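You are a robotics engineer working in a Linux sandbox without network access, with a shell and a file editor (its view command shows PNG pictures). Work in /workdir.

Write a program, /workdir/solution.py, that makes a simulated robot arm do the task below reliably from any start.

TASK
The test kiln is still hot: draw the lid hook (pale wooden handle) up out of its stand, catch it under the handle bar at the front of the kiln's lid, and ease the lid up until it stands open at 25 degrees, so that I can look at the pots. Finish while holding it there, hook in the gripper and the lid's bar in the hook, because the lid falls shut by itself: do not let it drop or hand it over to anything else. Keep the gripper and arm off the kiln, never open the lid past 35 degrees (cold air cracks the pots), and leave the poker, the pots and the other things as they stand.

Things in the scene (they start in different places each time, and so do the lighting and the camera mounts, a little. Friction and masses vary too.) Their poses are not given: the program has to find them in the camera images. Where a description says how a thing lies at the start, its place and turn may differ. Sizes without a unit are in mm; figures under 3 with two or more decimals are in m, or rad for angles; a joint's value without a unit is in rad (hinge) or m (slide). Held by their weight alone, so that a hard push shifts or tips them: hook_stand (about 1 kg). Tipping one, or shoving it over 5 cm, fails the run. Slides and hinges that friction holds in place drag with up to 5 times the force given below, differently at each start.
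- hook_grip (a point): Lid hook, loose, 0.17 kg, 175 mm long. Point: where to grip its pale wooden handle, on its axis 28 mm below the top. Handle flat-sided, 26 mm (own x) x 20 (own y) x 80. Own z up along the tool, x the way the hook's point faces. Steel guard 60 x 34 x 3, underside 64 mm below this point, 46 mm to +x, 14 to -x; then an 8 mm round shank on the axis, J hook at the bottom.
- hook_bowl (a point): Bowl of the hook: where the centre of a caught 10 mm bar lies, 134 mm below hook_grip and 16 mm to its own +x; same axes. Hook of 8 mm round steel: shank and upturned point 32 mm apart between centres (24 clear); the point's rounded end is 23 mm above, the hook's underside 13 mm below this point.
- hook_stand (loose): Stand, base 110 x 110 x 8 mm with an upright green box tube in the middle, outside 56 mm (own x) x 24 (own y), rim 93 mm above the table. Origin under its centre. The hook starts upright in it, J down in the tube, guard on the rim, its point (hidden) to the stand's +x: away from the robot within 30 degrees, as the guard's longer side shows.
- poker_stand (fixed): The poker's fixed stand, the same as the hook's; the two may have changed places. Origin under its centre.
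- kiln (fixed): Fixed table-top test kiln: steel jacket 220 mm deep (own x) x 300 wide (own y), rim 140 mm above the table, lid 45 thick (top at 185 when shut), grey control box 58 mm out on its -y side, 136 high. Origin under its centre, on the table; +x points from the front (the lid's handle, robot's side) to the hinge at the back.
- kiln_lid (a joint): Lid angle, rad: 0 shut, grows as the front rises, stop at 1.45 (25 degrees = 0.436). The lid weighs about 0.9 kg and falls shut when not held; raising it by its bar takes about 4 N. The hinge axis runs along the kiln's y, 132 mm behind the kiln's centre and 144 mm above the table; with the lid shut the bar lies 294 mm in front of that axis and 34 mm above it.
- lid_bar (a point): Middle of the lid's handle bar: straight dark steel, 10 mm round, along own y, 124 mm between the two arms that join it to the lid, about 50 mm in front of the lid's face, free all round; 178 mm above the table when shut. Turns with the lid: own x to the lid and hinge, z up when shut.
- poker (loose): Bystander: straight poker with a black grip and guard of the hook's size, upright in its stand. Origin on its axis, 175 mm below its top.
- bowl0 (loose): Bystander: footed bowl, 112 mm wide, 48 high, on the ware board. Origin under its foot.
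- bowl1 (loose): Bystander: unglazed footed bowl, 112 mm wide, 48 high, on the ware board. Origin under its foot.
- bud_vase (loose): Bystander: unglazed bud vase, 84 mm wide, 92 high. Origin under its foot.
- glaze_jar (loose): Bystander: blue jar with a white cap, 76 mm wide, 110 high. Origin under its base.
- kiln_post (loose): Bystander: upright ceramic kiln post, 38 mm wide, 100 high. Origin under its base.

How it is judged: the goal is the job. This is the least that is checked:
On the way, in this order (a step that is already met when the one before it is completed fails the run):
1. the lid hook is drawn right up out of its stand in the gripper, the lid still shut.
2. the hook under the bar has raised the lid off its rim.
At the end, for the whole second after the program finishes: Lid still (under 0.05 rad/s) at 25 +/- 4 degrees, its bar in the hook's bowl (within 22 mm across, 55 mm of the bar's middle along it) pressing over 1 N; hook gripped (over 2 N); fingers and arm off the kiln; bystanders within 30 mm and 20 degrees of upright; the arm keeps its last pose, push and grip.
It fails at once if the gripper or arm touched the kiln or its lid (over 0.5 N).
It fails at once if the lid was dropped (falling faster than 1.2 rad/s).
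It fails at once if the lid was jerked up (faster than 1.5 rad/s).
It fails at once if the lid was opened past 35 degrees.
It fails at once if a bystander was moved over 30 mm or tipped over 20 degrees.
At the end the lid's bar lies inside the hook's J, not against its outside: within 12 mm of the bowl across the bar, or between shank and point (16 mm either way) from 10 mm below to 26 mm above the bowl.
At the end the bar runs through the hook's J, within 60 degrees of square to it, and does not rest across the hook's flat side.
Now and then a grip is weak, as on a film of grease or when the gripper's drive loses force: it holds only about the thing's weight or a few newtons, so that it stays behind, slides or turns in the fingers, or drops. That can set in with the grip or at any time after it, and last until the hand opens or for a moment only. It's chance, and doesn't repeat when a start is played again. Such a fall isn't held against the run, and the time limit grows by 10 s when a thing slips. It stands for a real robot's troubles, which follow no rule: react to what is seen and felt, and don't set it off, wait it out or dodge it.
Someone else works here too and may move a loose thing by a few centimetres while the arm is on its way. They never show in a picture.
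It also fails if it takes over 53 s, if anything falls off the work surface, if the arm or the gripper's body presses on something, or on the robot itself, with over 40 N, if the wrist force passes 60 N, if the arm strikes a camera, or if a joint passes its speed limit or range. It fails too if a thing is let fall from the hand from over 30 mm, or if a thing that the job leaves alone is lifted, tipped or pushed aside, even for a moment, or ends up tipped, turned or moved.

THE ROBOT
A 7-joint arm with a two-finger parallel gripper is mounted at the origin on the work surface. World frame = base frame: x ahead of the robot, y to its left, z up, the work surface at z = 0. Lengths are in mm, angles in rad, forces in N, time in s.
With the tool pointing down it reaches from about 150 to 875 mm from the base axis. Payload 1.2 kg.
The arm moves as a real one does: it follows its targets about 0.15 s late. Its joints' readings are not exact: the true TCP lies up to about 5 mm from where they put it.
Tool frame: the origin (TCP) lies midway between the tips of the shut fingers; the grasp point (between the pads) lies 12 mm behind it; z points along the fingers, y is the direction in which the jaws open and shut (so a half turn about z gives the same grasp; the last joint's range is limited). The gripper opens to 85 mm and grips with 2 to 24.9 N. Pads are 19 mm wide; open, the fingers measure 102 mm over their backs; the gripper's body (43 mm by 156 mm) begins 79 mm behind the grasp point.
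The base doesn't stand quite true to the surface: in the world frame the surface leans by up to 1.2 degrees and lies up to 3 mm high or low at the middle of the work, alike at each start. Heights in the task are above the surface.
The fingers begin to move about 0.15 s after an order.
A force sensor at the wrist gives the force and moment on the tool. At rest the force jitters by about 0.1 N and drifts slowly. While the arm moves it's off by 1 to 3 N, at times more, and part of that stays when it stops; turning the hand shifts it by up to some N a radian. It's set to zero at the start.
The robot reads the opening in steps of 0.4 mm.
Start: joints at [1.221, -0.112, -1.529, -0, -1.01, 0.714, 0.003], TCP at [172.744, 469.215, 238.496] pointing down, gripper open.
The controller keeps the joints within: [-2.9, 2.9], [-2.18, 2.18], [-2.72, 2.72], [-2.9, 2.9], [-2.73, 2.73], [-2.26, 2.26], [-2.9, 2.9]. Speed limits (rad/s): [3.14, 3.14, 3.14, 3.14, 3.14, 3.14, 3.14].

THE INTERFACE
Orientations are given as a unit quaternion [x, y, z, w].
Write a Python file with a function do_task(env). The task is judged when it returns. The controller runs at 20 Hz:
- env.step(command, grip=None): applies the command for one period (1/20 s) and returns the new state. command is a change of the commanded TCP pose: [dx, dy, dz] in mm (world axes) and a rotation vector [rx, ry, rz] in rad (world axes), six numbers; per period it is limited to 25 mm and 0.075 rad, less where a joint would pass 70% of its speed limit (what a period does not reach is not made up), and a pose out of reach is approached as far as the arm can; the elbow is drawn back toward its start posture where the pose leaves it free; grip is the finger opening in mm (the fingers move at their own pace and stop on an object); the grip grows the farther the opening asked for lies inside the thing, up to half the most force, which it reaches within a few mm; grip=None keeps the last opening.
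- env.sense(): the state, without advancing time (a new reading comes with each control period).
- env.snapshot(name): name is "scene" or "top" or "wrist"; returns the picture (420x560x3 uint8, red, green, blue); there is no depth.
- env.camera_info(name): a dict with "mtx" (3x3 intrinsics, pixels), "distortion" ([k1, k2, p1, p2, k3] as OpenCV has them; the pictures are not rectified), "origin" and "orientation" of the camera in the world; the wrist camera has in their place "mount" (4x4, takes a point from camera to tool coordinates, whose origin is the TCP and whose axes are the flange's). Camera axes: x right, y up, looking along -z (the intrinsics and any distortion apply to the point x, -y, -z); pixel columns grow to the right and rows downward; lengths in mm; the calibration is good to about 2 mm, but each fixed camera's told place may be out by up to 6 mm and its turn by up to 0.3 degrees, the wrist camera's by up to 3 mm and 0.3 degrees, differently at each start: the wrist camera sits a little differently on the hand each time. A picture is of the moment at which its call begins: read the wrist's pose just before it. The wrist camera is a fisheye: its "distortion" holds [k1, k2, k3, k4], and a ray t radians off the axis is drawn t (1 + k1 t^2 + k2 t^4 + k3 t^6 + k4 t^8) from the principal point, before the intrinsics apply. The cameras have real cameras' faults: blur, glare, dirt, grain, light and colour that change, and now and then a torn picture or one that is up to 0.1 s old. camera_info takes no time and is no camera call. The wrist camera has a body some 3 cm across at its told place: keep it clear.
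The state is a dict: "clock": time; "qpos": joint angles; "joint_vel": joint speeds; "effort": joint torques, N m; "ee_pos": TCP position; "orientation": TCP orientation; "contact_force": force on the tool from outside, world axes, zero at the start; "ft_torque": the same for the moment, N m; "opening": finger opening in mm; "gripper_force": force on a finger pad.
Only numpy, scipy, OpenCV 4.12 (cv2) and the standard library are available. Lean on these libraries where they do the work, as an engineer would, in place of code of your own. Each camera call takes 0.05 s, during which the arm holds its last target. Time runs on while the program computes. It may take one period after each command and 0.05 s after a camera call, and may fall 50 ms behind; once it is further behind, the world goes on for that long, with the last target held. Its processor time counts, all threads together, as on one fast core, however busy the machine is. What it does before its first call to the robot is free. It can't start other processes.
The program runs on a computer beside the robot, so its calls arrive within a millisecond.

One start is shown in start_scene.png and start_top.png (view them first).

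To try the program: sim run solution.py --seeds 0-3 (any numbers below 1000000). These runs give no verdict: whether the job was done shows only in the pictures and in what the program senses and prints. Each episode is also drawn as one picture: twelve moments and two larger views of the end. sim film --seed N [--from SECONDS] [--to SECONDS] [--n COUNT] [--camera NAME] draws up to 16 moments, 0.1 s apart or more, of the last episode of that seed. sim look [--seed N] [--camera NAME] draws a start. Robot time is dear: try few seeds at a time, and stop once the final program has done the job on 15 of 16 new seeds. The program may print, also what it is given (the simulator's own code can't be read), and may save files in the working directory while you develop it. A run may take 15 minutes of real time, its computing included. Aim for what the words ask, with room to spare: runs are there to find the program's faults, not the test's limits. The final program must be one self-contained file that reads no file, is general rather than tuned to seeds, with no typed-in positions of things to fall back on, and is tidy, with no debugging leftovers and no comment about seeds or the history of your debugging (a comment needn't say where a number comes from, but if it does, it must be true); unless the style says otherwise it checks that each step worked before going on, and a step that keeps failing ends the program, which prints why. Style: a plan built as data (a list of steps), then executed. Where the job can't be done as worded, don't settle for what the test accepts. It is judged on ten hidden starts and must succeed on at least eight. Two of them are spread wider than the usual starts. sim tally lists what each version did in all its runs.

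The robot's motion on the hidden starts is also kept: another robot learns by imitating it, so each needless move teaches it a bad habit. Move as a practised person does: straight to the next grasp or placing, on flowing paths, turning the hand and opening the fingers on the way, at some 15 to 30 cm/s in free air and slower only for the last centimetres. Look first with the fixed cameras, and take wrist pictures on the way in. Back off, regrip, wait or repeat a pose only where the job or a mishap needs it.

View /workdir/start_scene.png

View /workdir/start_top.png

```bash
cd /workdir; ls -la; sim --help; python3 -c "import cv2,scipy,numpy;print(cv2.__version__,scipy.__version__,numpy.__version__)"; nproc
```

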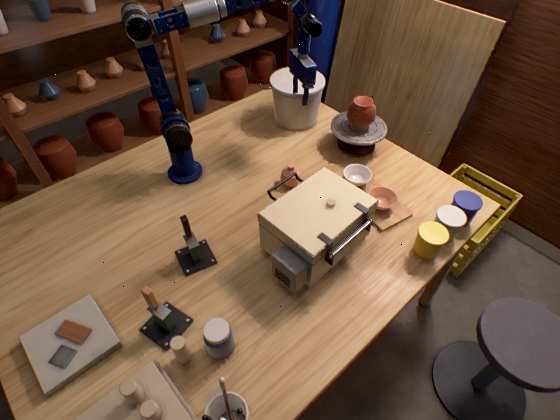

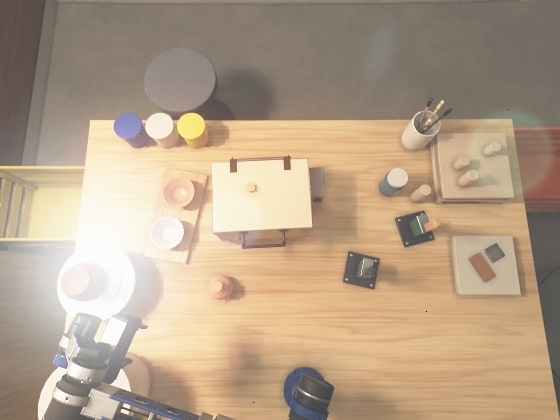

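```text
total 608
drwxr-xr-x  3 agent agent   4096 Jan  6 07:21 .
drwxr-xr-x 23 root  root    4096 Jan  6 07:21 ..
drwxr-xr-x  2 agent agent   4096 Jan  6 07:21 pics
-rw-r--r--  1 agent agent 349443 Jan  1  1970 start_scene.png
-rw-r--r--  1 agent agent 256156 Jan  1  1970 start_top.png
usage: sim [-h] {run,look,film,tally} ...

positional arguments:
  {run,look,film,tally}

options:
  -h, --help            show this help message and exit
4.12.0 1.16.1 2.3.5
4
```

```bash
cd /workdir; sim run --help; sim look --help; sim film --help; ls pics; mkdir -p dev
cat > dev/probe.py <<'E'
import numpy as np, cv2, pickle, time
def do_task(env):
    s=env.sense(); print(s)
    d={}
    for n in ['scene','top','wrist']:
        d[n]=(env.snapshot(n),env.camera_info(n)); print(n,d[n][1])
    d['s']=s
    print([a for a in dir(env) if not a.startswith('_')])
    pickle.dump(d,open('/workdir/dev/start_%d.pkl'%(time.time_ns()//1000%10**10),'wb'))
E
sim run dev/probe.py --seeds 0-1; ls dev pics
```

```text
usage: sim run [-h] [--seeds SEEDS] [--film] program

positional arguments:
  program

options:
  -h, --help     show this help message and exit
  --seeds SEEDS
  --film
usage: sim look [-h] [--seed SEED] [--camera CAMERA]

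options:
  -h, --help       show this help message and exit
  --seed SEED
  --camera CAMERA
usage: sim film [-h] [--seed SEED] [--from START] [--to STOP] [--n N]
                [--camera CAMERA]

options:
  -h, --help       show this help message and exit
  --seed SEED
  --from START
  --to STOP
  --n N
  --camera CAMERA
seed 0: ran (1.45 s)
  peaks (forces smoothed over 0.04 s; joint_speed as a share of its limit): {'wrist_N': 0.22, 'joint_speed': 0.0}
  printed:
    {'clock': 0.0, 'qpos': array([ 1.2181437 , -0.10787714, -1.53383009,  0.0028114 , -1.01569506,
            0.71113235,  0.003382  ]), 'joint_vel': array([ 0.00151933,  0.00011305, -0.00346065,  0.00204474, -0.01530239,
            0.00030648,  0.00035139]), 'effort': array([ 7.43931777e-02, -1.29389052e+01,  1.52777200e+01, -2.33822809e-01,
            1.23439355e+00,  7.37640240e-02,  1.37229342e-02]), 'ee_pos': array([172.04223009, 466.37952404, 233.80507745]), 'orientation': array([-0.57088221,  0.82101174, -0.00206946, -0.00537957]), 'contact_force': array([0., 0., 0.]), 'ft_torque': array([-0.0015593 , -0.00100861, -0.00234543]), 'gripper_force': 0.0, 'opening': 84.60000000000001}
    scene {'mtx': array([[377.475     ,   0.        , 287.94083333],
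           [  0.        , 377.06666667, 210.025     ],
           [  0.        ,   0.        ,   1.        ]]), 'distortion': array([-5.457e-02,  6.415e-02,  2.800e-04, -1.000e-05, -2.073e-02]), 'origin': array([1111.36852994, -518.57895955, 1027.57014955]), 'orientation': array([0.33579818, 0.13618374, 0.36665201, 0.85688965])}
    top {'mtx': array([[354.9   ,   0.    , 281.5125],
           [  0.    , 354.9   , 221.6625],
           [  0.    ,   0.    ,   1.    ]]), 'distortion': array([0.028, 0.   , 0.   , 0.   , 0.   ]), 'origin': array([ 281.29535948,   65.69511655, 1251.78318127]), 'orientation': array([ 0.07646445, -0.07450898, -0.69508985,  0.71095126])}
    wrist {'mtx': array([[189.95666667,   0.        , 278.7475    ],
           [  0.        , 169.06166667, 215.8       ],
           [  0.        ,   0.        ,   1.        ]]), 'distortion': array([-0.01477, -0.03108,  0.00975, -0.00104]), 'mount': array([[ 2.12550485e-04, -9.67147493e-01, -2.54215816e-01,
            -6.76373239e+01],
           [-9.99999552e-01, -4.39980801e-04,  8.37776116e-04,
             1.76287112e+01],
           [-9.22103148e-04,  2.54215524e-01, -9.67147154e-01,
            -1.51238771e+02],
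           [ 0.00000000e+00,  0.00000000e+00,  0.00000000e+00,
             1.00000000e+00]])}
    ['Unreachable', 'camera_info', 'sense', 'snapshot', 'step']
seed 1: ran (1.45 s)
  peaks (forces smoothed over 0.04 s; joint_speed as a share of its limit): {'wrist_N': 0.22, 'joint_speed': 0.0}
  printed:
    {'clock': 0.0, 'qpos': array([ 1.21814709, -0.10787403, -1.53383482,  0.00280802, -1.01569411,
            0.71114132,  0.0033753 ]), 'joint_vel': array([ 0.00168268,  0.00052791, -0.00132939,  0.00301114, -0.01516217,
           -0.00054145,  0.00067143]), 'effort': array([ 7.63916743e-02, -1.29240345e+01,  1.52848689e+01, -2.16120888e-01,
            1.24764019e+00,  7.94754197e-02,  1.34900988e-02]), 'ee_pos': array([172.04063177, 466.37603486, 233.80111202]), 'orientation': array([-0.57088613,  0.82100897, -0.00207536, -0.00538511]), 'contact_force': array([0., 0., 0.]), 'ft_torque': array([ 0.00231449, -0.00529545,  0.00156671]), 'gripper_force': 0.0, 'opening': 84.60000000000001}
    scene {'mtx': array([[377.475     ,   0.        , 287.94083333],
           [  0.        , 377.06666667, 210.025     ],
           [  0.        ,   0.        ,   1.        ]]), 'distortion': array([-5.457e-02,  6.415e-02,  2.800e-04, -1.000e-05, -2.073e-02]), 'origin': array([1095.51607598, -497.83258051, 1027.96690949]), 'orientation': array([0.3204471 , 0.13187434, 0.3522949 , 0.86937398])}
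    top {'mtx': array([[354.9   ,   0.    , 281.5125],
           [  0.    , 354.9   , 221.6625],
           [  0.    ,   0.    ,   1.    ]]), 'distortion': array([0.028, 0.   , 0.   , 0.   , 0.   ]), 'origin': array([ 280.7976592 ,   86.44417569, 1233.75016173]), 'orientation': array([-0.07553454,  0.08032401,  0.74382134, -0.65922105])}
    wrist {'mtx': array([[189.95666667,   0.        , 278.7475    ],
           [  0.        , 169.06166667, 215.8       ],
           [  0.        ,   0.        ,   1.        ]]), 'distortion': array([-0.01477, -0.03108,  0.00975, -0.00104]), 'mount': array([[ 2.12550485e-04, -9.67147493e-01, -2.54215816e-01,
            -6.76373786e+01],
           [-9.99999552e-01, -4.39980801e-04,  8.37776116e-04,
             1.76292346e+01],
           [-9.22103148e-04,  2.54215524e-01, -9.67147154e-01,
            -1.51238978e+02],
           [ 0.00000000e+00,  0.00000000e+00,  0.00000000e+00,
             1.00000000e+00]])}
    ['Unreachable', 'camera_info', 'sense', 'snapshot', 'step']
2 run
dev:
probe.py
start_107330177.pkl
start_107557569.pkl

pics:
```

```bash
cd /workdir; sim look --seed 2; sim look --seed 2 --camera wrist; ls -la pics; rm dev/start_*.pkl
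cat > dev/probe.py <<'E'
import numpy as np, cv2, pickle, time, os
def do_task(env):
    s=env.sense()
    d={}
    for n in ['scene','top','wrist']:
        d[n]=(env.snapshot(n),env.camera_info(n))
    d['s']=s
    d['more']=[(n,env.snapshot(n)) for n in ['scene','top']]
    k='%.2f'%d['scene'][1]['origin'][0]
    print(k)
    pickle.dump(d,open('/workdir/dev/start_%s.pkl'%k,'wb'))
E
time sim run dev/probe.py --seeds 0-23 > dev/probe.log; tail -8 dev/probe.log
```

```text
picture: /workdir/pics/look_1.png
picture: /workdir/pics/look_2.png
total 724
drwxr-xr-x 2 agent agent   4096 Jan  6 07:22 .
drwxr-xr-x 4 agent agent   4096 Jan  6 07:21 ..
-rw-r--r-- 1 agent agent 337100 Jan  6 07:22 look_1.png
-rw-r--r-- 1 agent agent 389708 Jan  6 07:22 look_2.png
  peaks (forces smoothed over 0.04 s; joint_speed as a share of its limit): {'wrist_N': 0.22, 'joint_speed': 0.0}
  printed:
    1120.63
seed 23: ran (1.55 s)
  peaks (forces smoothed over 0.04 s; joint_speed as a share of its limit): {'wrist_N': 0.22, 'joint_speed': 0.0}
  printed:
    1114.04
24 run

real	0m40.483s
user	0m0.036s
sys	0m0.013s
```

```bash
cd /workdir; cat > dev/ren.py <<'E'
import re,os,pickle,cv2,numpy as np
t=open('dev/probe.log').read()
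for s,k in re.findall(r'seed (\d+):.*?printed:\s+([\d.]+)',t,re.S):
    if os.path.exists(f'dev/start_{k}.pkl'): os.rename(f'dev/start_{k}.pkl',f'dev/s{s}.pkl')
for n in ['scene','top']:
  for b in range(2):
    ims=[pickle.load(open(f'dev/s{i}.pkl','rb'))[n][0][...,::-1] for i in range(b*12,b*12+12)]
    cv2.imwrite(f'dev/m_{n}{b}.png',np.vstack([np.hstack(ims[r*3:r*3+3]) for r in range(4)]))
E
python3 dev/ren.py
```

View /workdir/dev/m_scene0.png

View /workdir/dev/m_top0.png

View /workdir/pics/look_2.png

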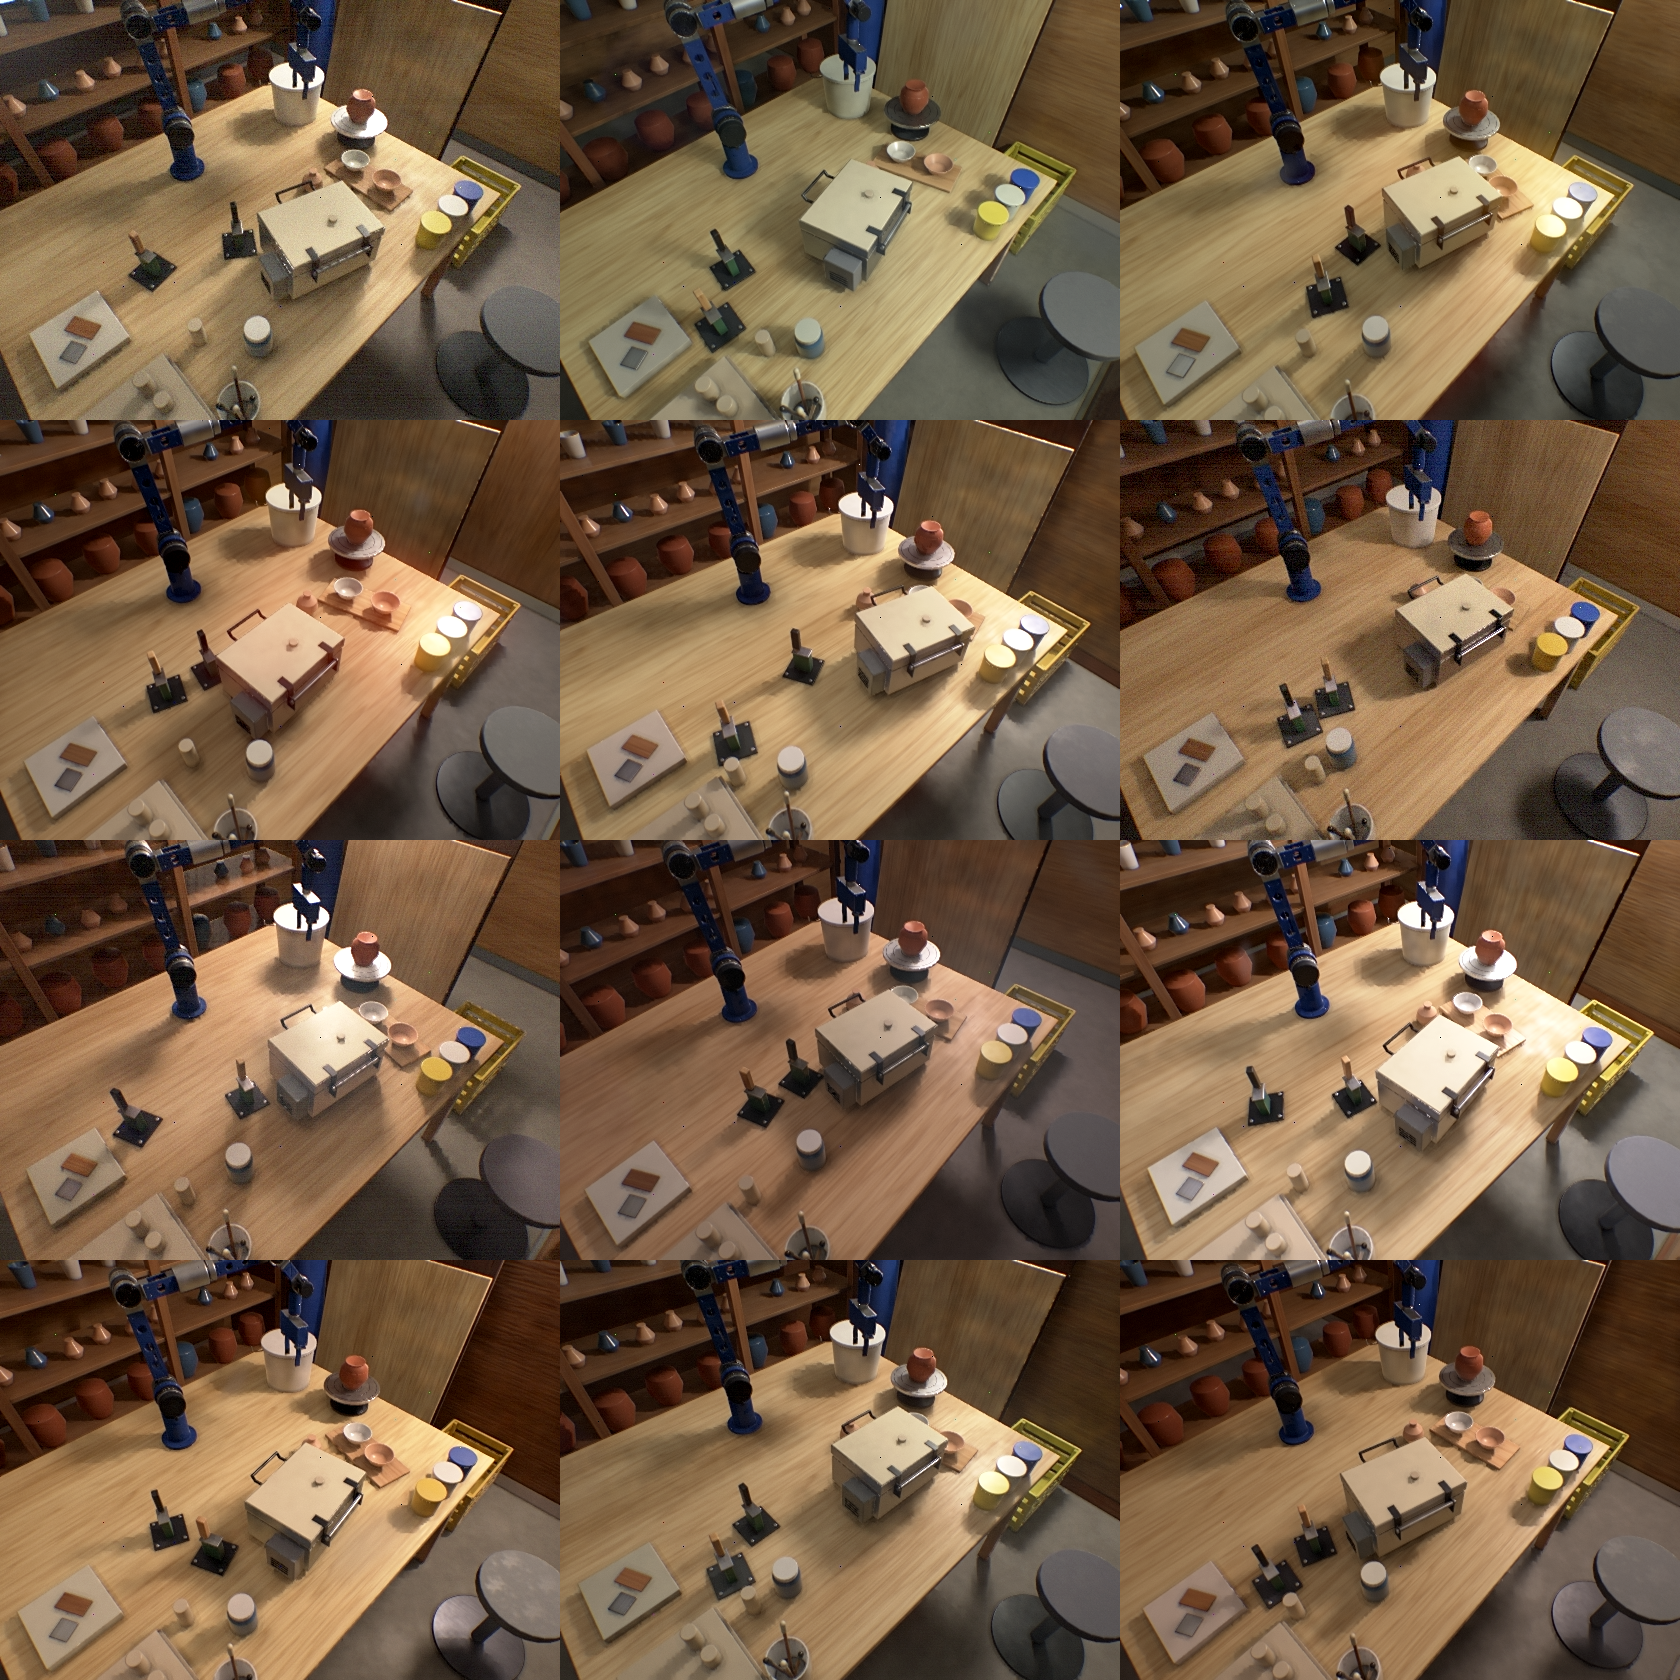

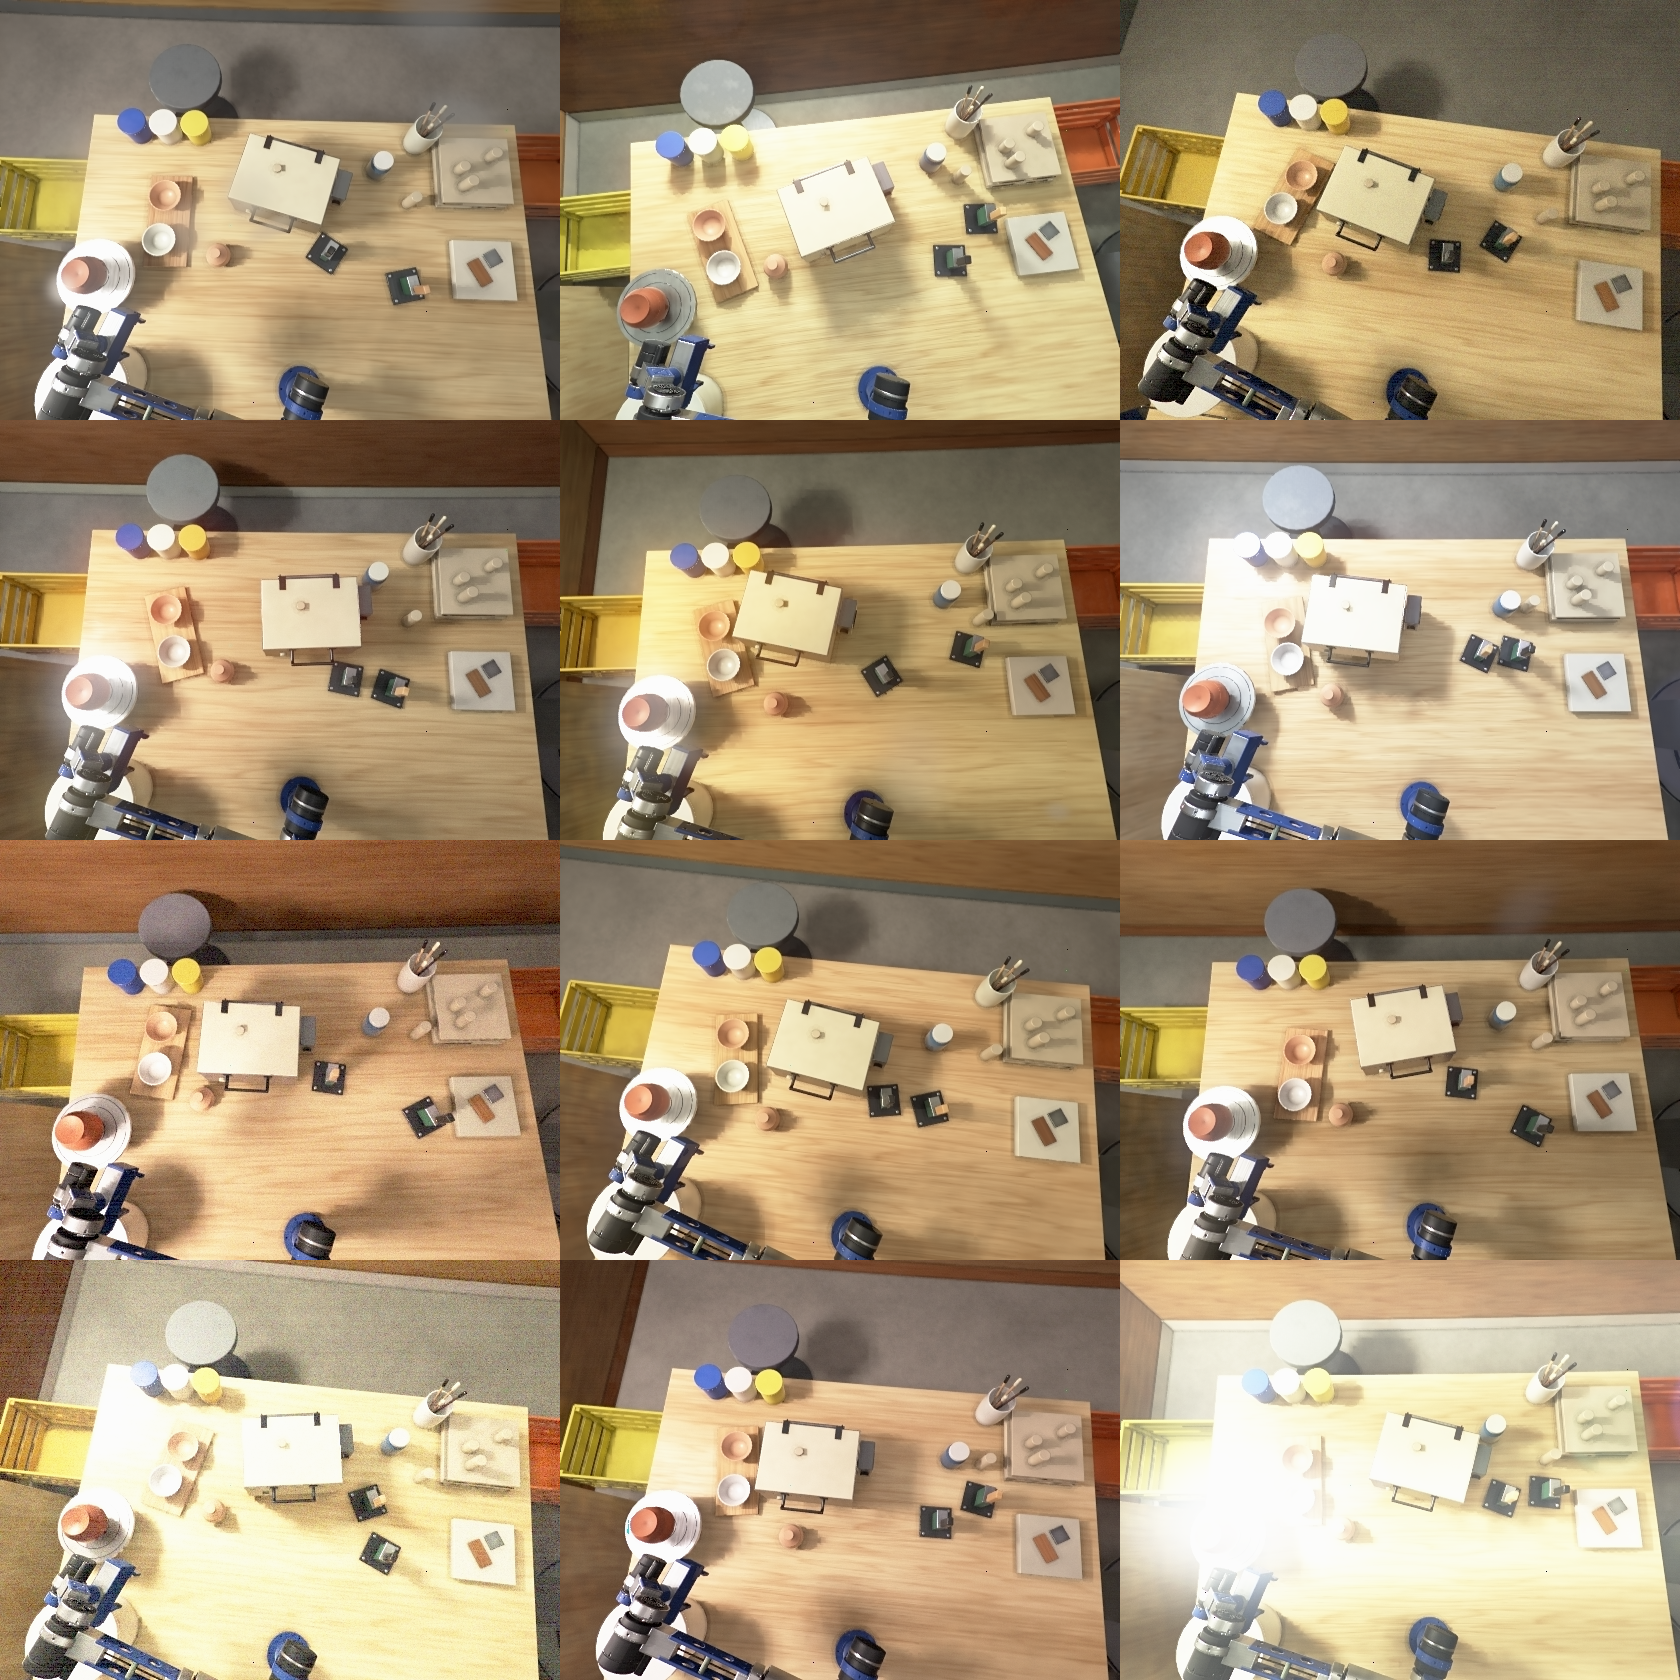

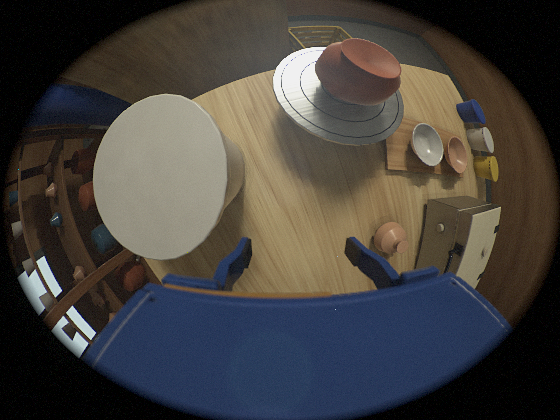

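```bash
cd /workdir; cat > dev/z.py <<'E'
import pickle,cv2,numpy as np
d=pickle.load(open('dev/s7.pkl','rb'))
a=cv2.resize(d['scene'][0][130:320,150:400,::-1],None,fx=5,fy=5,interpolation=cv2.INTER_CUBIC)
b=cv2.resize(d['top'][0][130:320,180:430,::-1],None,fx=5,fy=5,interpolation=cv2.INTER_CUBIC)
cv2.imwrite('dev/z.png',np.vstack([a,b]))
E
python3 dev/z.py
```

View /workdir/dev/z.png

View /workdir/dev/m_top1.png

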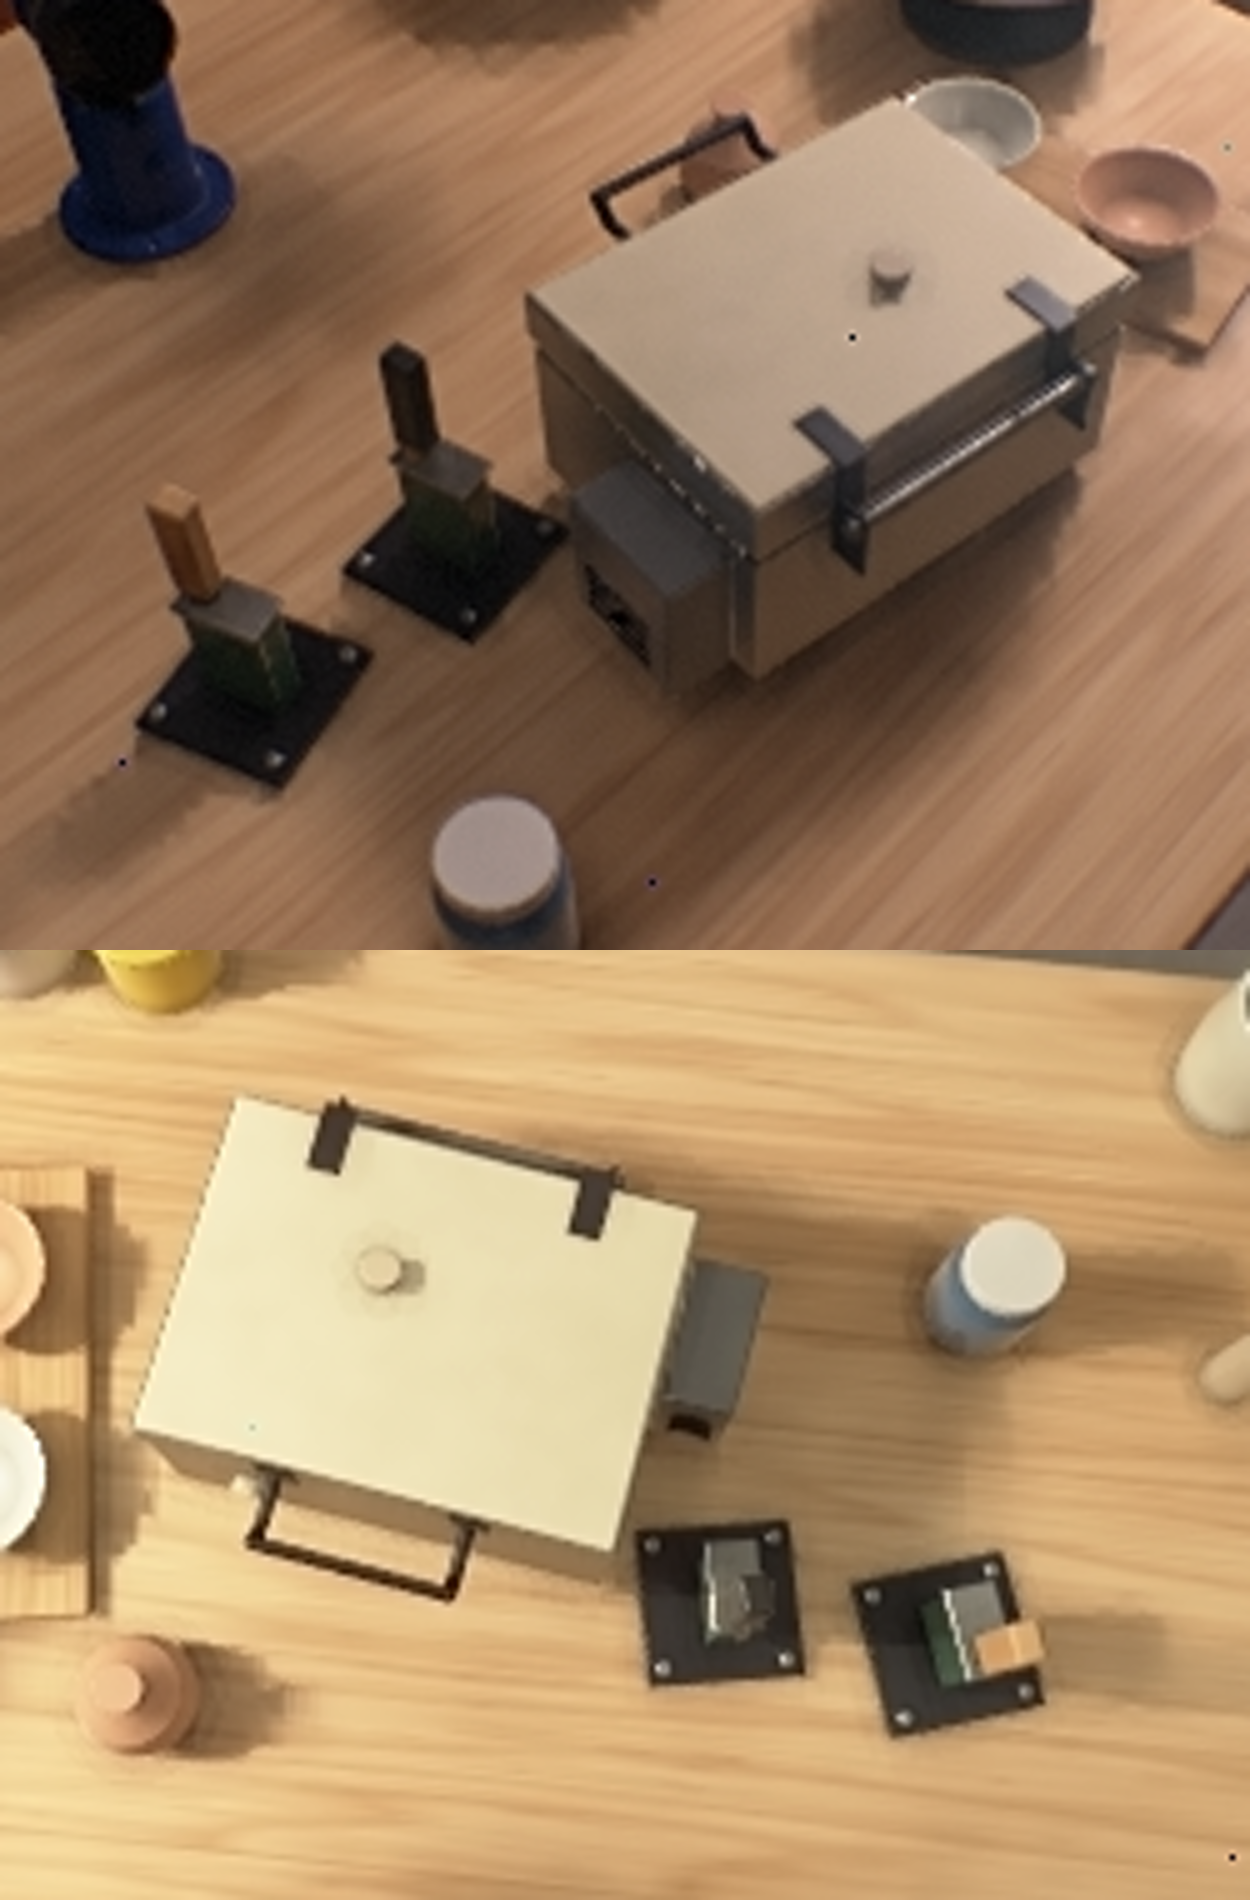

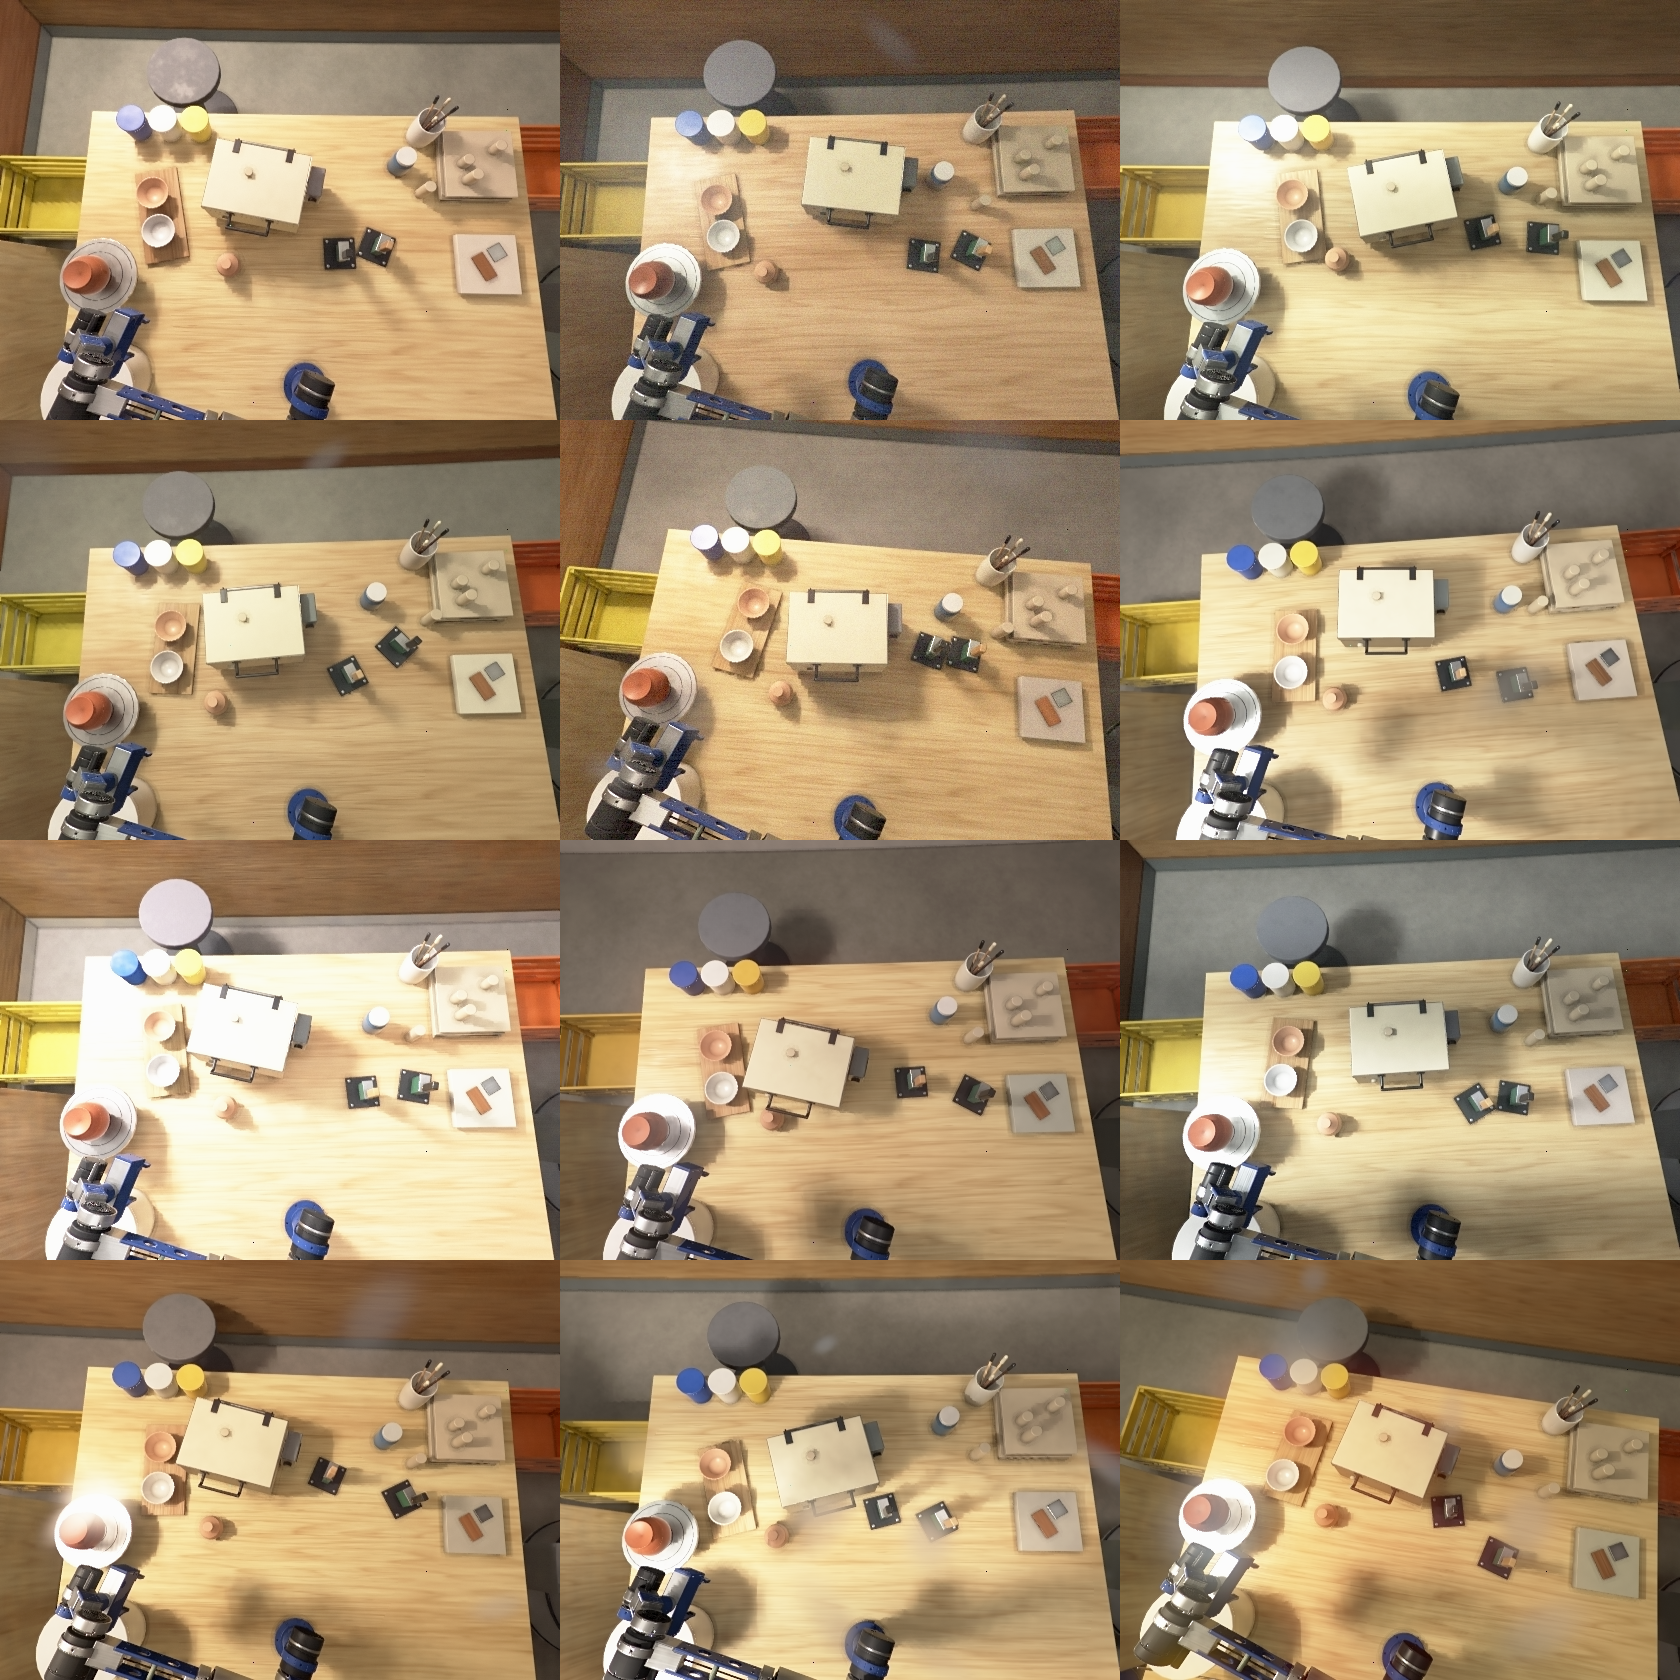

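```bash
cd /workdir; cat > dev/v0.py <<'E'
import numpy as np, cv2, pickle, time
from scipy.spatial.transform import Rotation as Rot
FLIP=np.diag([1.,-1,-1])
class View:
    def __init__(s,img,info,state=None):
        s.img=img; s.K=np.array(info['mtx']); s.D=np.array(info['distortion']); s.fish='mount' in info
        if s.fish:
            Rt=Rot.from_quat(state['orientation']).as_matrix(); M=np.array(info['mount'])
            s.R=Rt@M[:3,:3]@FLIP; s.o=state['ee_pos']+Rt@M[:3,3]
        else:
            s.R=Rot.from_quat(info['orientation']).as_matrix()@FLIP; s.o=np.array(info['origin'])
    def project(s,P):
        c=((np.asarray(P,float)-s.o)@s.R).reshape(-1,1,3); z=np.zeros(3)
        f=cv2.fisheye.projectPoints if s.fish else cv2.projectPoints
        return f(c,z,z,s.K,s.D)[0].reshape(np.shape(P)[:-1]+(2,))
    def plan(s,img,z,c,half,res,yaw=0):
        n=[int(2*h/res)+1 for h in half]
        g=np.stack(np.meshgrid(np.arange(n[0])*res-half[0],np.arange(n[1])*res-half[1],indexing='ij'),-1)
        R=np.array([[np.cos(yaw),-np.sin(yaw)],[np.sin(yaw),np.cos(yaw)]])
        g=g@R.T+c
        uv=s.project(np.dstack([g,np.full(n,z)])).astype(np.float32)
        return cv2.remap(img,uv,None,cv2.INTER_LINEAR,borderMode=cv2.BORDER_REPLICATE)
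def tmpl(rects,yaw,half,res):
    n=int(2*half/res)+1; k=4
    T=np.zeros((n*k,n*k),np.float32)
    R=np.array([[np.cos(yaw),-np.sin(yaw)],[np.sin(yaw),np.cos(yaw)]])
    for x0,x1,y0,y1,v in rects:
        p=np.array([[x0,y0],[x1,y0],[x1,y1],[x0,y1]])@R.T
        p=(p/res+(n-1)/2+.5)*k-.5
        cv2.fillConvexPoly(T,np.round(p[:,::-1]*16).astype(np.int32),v,shift=4)
    return cv2.resize(T,(n,n),interpolation=cv2.INTER_AREA)
def load(i):
    d=pickle.load(open(f'/workdir/dev/s{i}.pkl','rb'))
    return [View(*d[n]) for n in ['top','scene']]
if __name__=='__main__':
  acc={}
  for i in range(24):
    V=load(i); c=np.array([500,0]); half=(400,600); res=4
    t=time.time()
    G=[np.log(v.img.astype(np.float32).mean(2)+20) for v in V]
    B=[np.minimum(cv2.morphologyEx(v.plan(g,182,c,half,res),cv2.MORPH_BLACKHAT,np.ones((9,9))),.7) for v,g in zip(V,G)]
    B=B[0]+B[1]
    best=(-1,)
    for a in np.radians(np.arange(-40,41,3)):
        T=tmpl([(-167,-157,-70,70,1),(-160,-115,62,70,1),(-160,-115,-70,-62,1),(75,115,75,95,1),(75,115,-95,-75,1)],a,192,res)
        S=cv2.matchTemplate(B,T,cv2.TM_CCOEFF_NORMED); _,m,_,l=cv2.minMaxLoc(S)
        if m>best[0]: best=(m,c-half+192+np.array(l[::-1])*res,a)
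    out=f'{i} kiln {best[0]:.2f} {best[1]} {np.degrees(best[2]):.0f}'
    for k,v in enumerate(V): acc.setdefault(('k',k),[]).append(v.plan(v.img,185,best[1],(200,200),.8,best[2]))
    P=[v.plan(g,8,c,half,res) for v,g in zip(V,G)]
    Ss=[];A=np.radians(np.arange(-45,45,5))
    for a in A:
        T=tmpl([(-68,68,-68,68,1),(-55,55,-55,55,-1),(-35,35,-35,35,0)],a,96,res); T[T>0]*=-T[T<0].sum()/T[T>0].sum(); T/=T[T>0].sum()
        Ss.append(sum(np.minimum(cv2.filter2D(p,-1,T),9) for p in P))
    Ss=np.array(Ss); S=Ss.max(0)
    for j in range(3):
        _,m,_,l=cv2.minMaxLoc(S); p=c-half+np.array(l[::-1])*res; a=A[Ss[:,l[1],l[0]].argmax()]
        cv2.circle(S,l,24,0,-1)
        out+=f' | {m:.2f} {p} {np.degrees(a):.0f} az {np.degrees(np.arctan2(p[1],p[0])):.0f}'
        if j<2: acc.setdefault(('s',0),[]).append(V[0].plan(V[0].img,8,p,(100,100),.4,a))
    print(out,round(time.time()-t,2))
  cv2.imwrite('dev/z.png',np.hstack([np.mean(a,0)[::-1,::-1,::-1] for a in acc.values()]))
E
python3 dev/v0.py
```

View /workdir/dev/z.png

```text
0 kiln 0.45 [660  64] -16 | 1.27 [444 -88] -35 az -11 | 1.07 [ 340 -360] 10 az -47 | 0.54 [640 432] 10 az 34 0.67
1 kiln 0.52 [584  76] 14 | 0.90 [ 384 -304] 0 az -38 | 0.77 [ 512 -432] -15 az -40 | 0.62 [184 588] 25 az 73 0.6
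2 kiln 0.55 [584 188] -13 | 1.65 [448 -64] 0 az -8 | 1.43 [ 528 -252] -25 az -26 | 0.48 [900 600] 0 az 34 0.56
3 kiln 0.55 [596 -24] 5 | 1.24 [ 372 -316] -20 az -40 | 1.11 [ 404 -164] -5 az -22 | 0.61 [476 372] 0 az 38 0.59
4 kiln 0.48 [636 228] -13 | 1.35 [444 -76] 30 az -10 | 1.09 [ 528 -388] -20 az -36 | 0.42 [896 320] -10 az 20 0.59
5 kiln 0.50 [604 208] -4 | 0.87 [ 508 -220] -25 az -23 | 0.76 [ 508 -352] -15 az -35 | 0.72 [340 600] -45 az 60 0.59
6 kiln 0.57 [608 160] -4 | 1.24 [ 372 -420] 25 az -48 | 0.92 [ 512 -104] -10 az -11 | 0.47 [740 432] -5 az 30 0.57
7 kiln 0.54 [572 148] -7 | 1.44 [440 -68] 10 az -9 | 1.39 [ 428 -228] 20 az -28 | 0.47 [312 276] -10 az 41 0.63
8 kiln 0.44 [648  68] 11 | 1.13 [ 488 -144] -5 az -16 | 0.94 [ 336 -380] -30 az -49 | 0.49 [900 360] -45 az 22 0.57
9 kiln 0.58 [636  60] 11 | 1.50 [ 356 -276] -25 az -38 | 1.22 [ 528 -224] 25 az -23 | 0.53 [488 432] 0 az 42 0.57
10 kiln 0.45 [584 208] -1 | 1.17 [ 448 -240] 0 az -28 | 0.98 [ 536 -384] -10 az -36 | 0.56 [900 600] 0 az 34 0.6
11 kiln 0.54 [584   8] -13 | 0.74 [ 472 -272] -20 az -30 | 0.65 [ 492 -424] 0 az -41 | 0.46 [444 376] 0 az 40 0.58
12 kiln 0.53 [644 160] -10 | 0.76 [ 468 -256] -25 az -29 | 0.73 [ 428 -116] 0 az -15 | 0.47 [ 856 -444] 0 az -27 0.59
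13 kiln 0.58 [660  40] -7 | 1.00 [ 420 -208] -10 az -26 | 0.76 [ 436 -372] -25 az -40 | 0.63 [352 600] -45 az 60 0.58
14 kiln 0.52 [628  92] 14 | 1.15 [ 512 -400] -5 az -38 | 0.97 [ 532 -192] 15 az -20 | 0.51 [344 600] 0 az 60 0.6
15 kiln 0.48 [596 160] 5 | 0.92 [ 444 -156] 25 az -19 | 0.91 [ 540 -336] 40 az -32 | 0.58 [332 600] -45 az 61 0.55
16 kiln 0.51 [572 104] 5 | 0.45 [ 556 -220] -15 az -22 | 0.41 [ 556 -340] -10 az -31 | 0.41 [164 584] 0 az 74 0.58
17 kiln 0.35 [660 112] -4 | 0.95 [ 424 -104] 0 az -14 | 0.69 [ 384 -320] 5 az -40 | 0.49 [ 900 -464] -45 az -27 0.58
18 kiln 0.56 [632 184] -10 | 1.04 [ 432 -212] 0 az -26 | 1.02 [ 456 -396] -10 az -41 | 0.43 [ 868 -444] -30 az -27 0.63
19 kiln 0.55 [536 196] -13 | 1.23 [ 436 -396] -30 az -42 | 1.20 [ 488 -180] 0 az -20 | 0.55 [892 384] 20 az 23 0.58
20 kiln 0.52 [608  72] 2 | 1.08 [ 416 -328] -10 az -38 | 1.04 [ 404 -188] 25 az -25 | 0.65 [508 432] 0 az 40 0.57
21 kiln 0.51 [632 224] -13 | 1.13 [ 492 -372] 25 az -37 | 0.99 [ 568 -104] -20 az -10 | 0.44 [ 900 -456] -45 az -27 0.58
22 kiln 0.43 [572 136] 17 | 0.97 [432 -64] 15 az -8 | 0.78 [ 400 -252] 25 az -32 | 0.53 [636 484] 20 az 37 0.66
23 kiln 0.46 [628 140] -13 | 1.31 [ 360 -268] -15 az -37 | 1.30 [488 -80] 15 az -9 | 0.62 [896 388] 20 az 23 0.59
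[ WARN:0@14.575] global loadsave.cpp:1063 imwrite_ Unsupported depth image for selected encoder is fallbacked to CV_8U.
```

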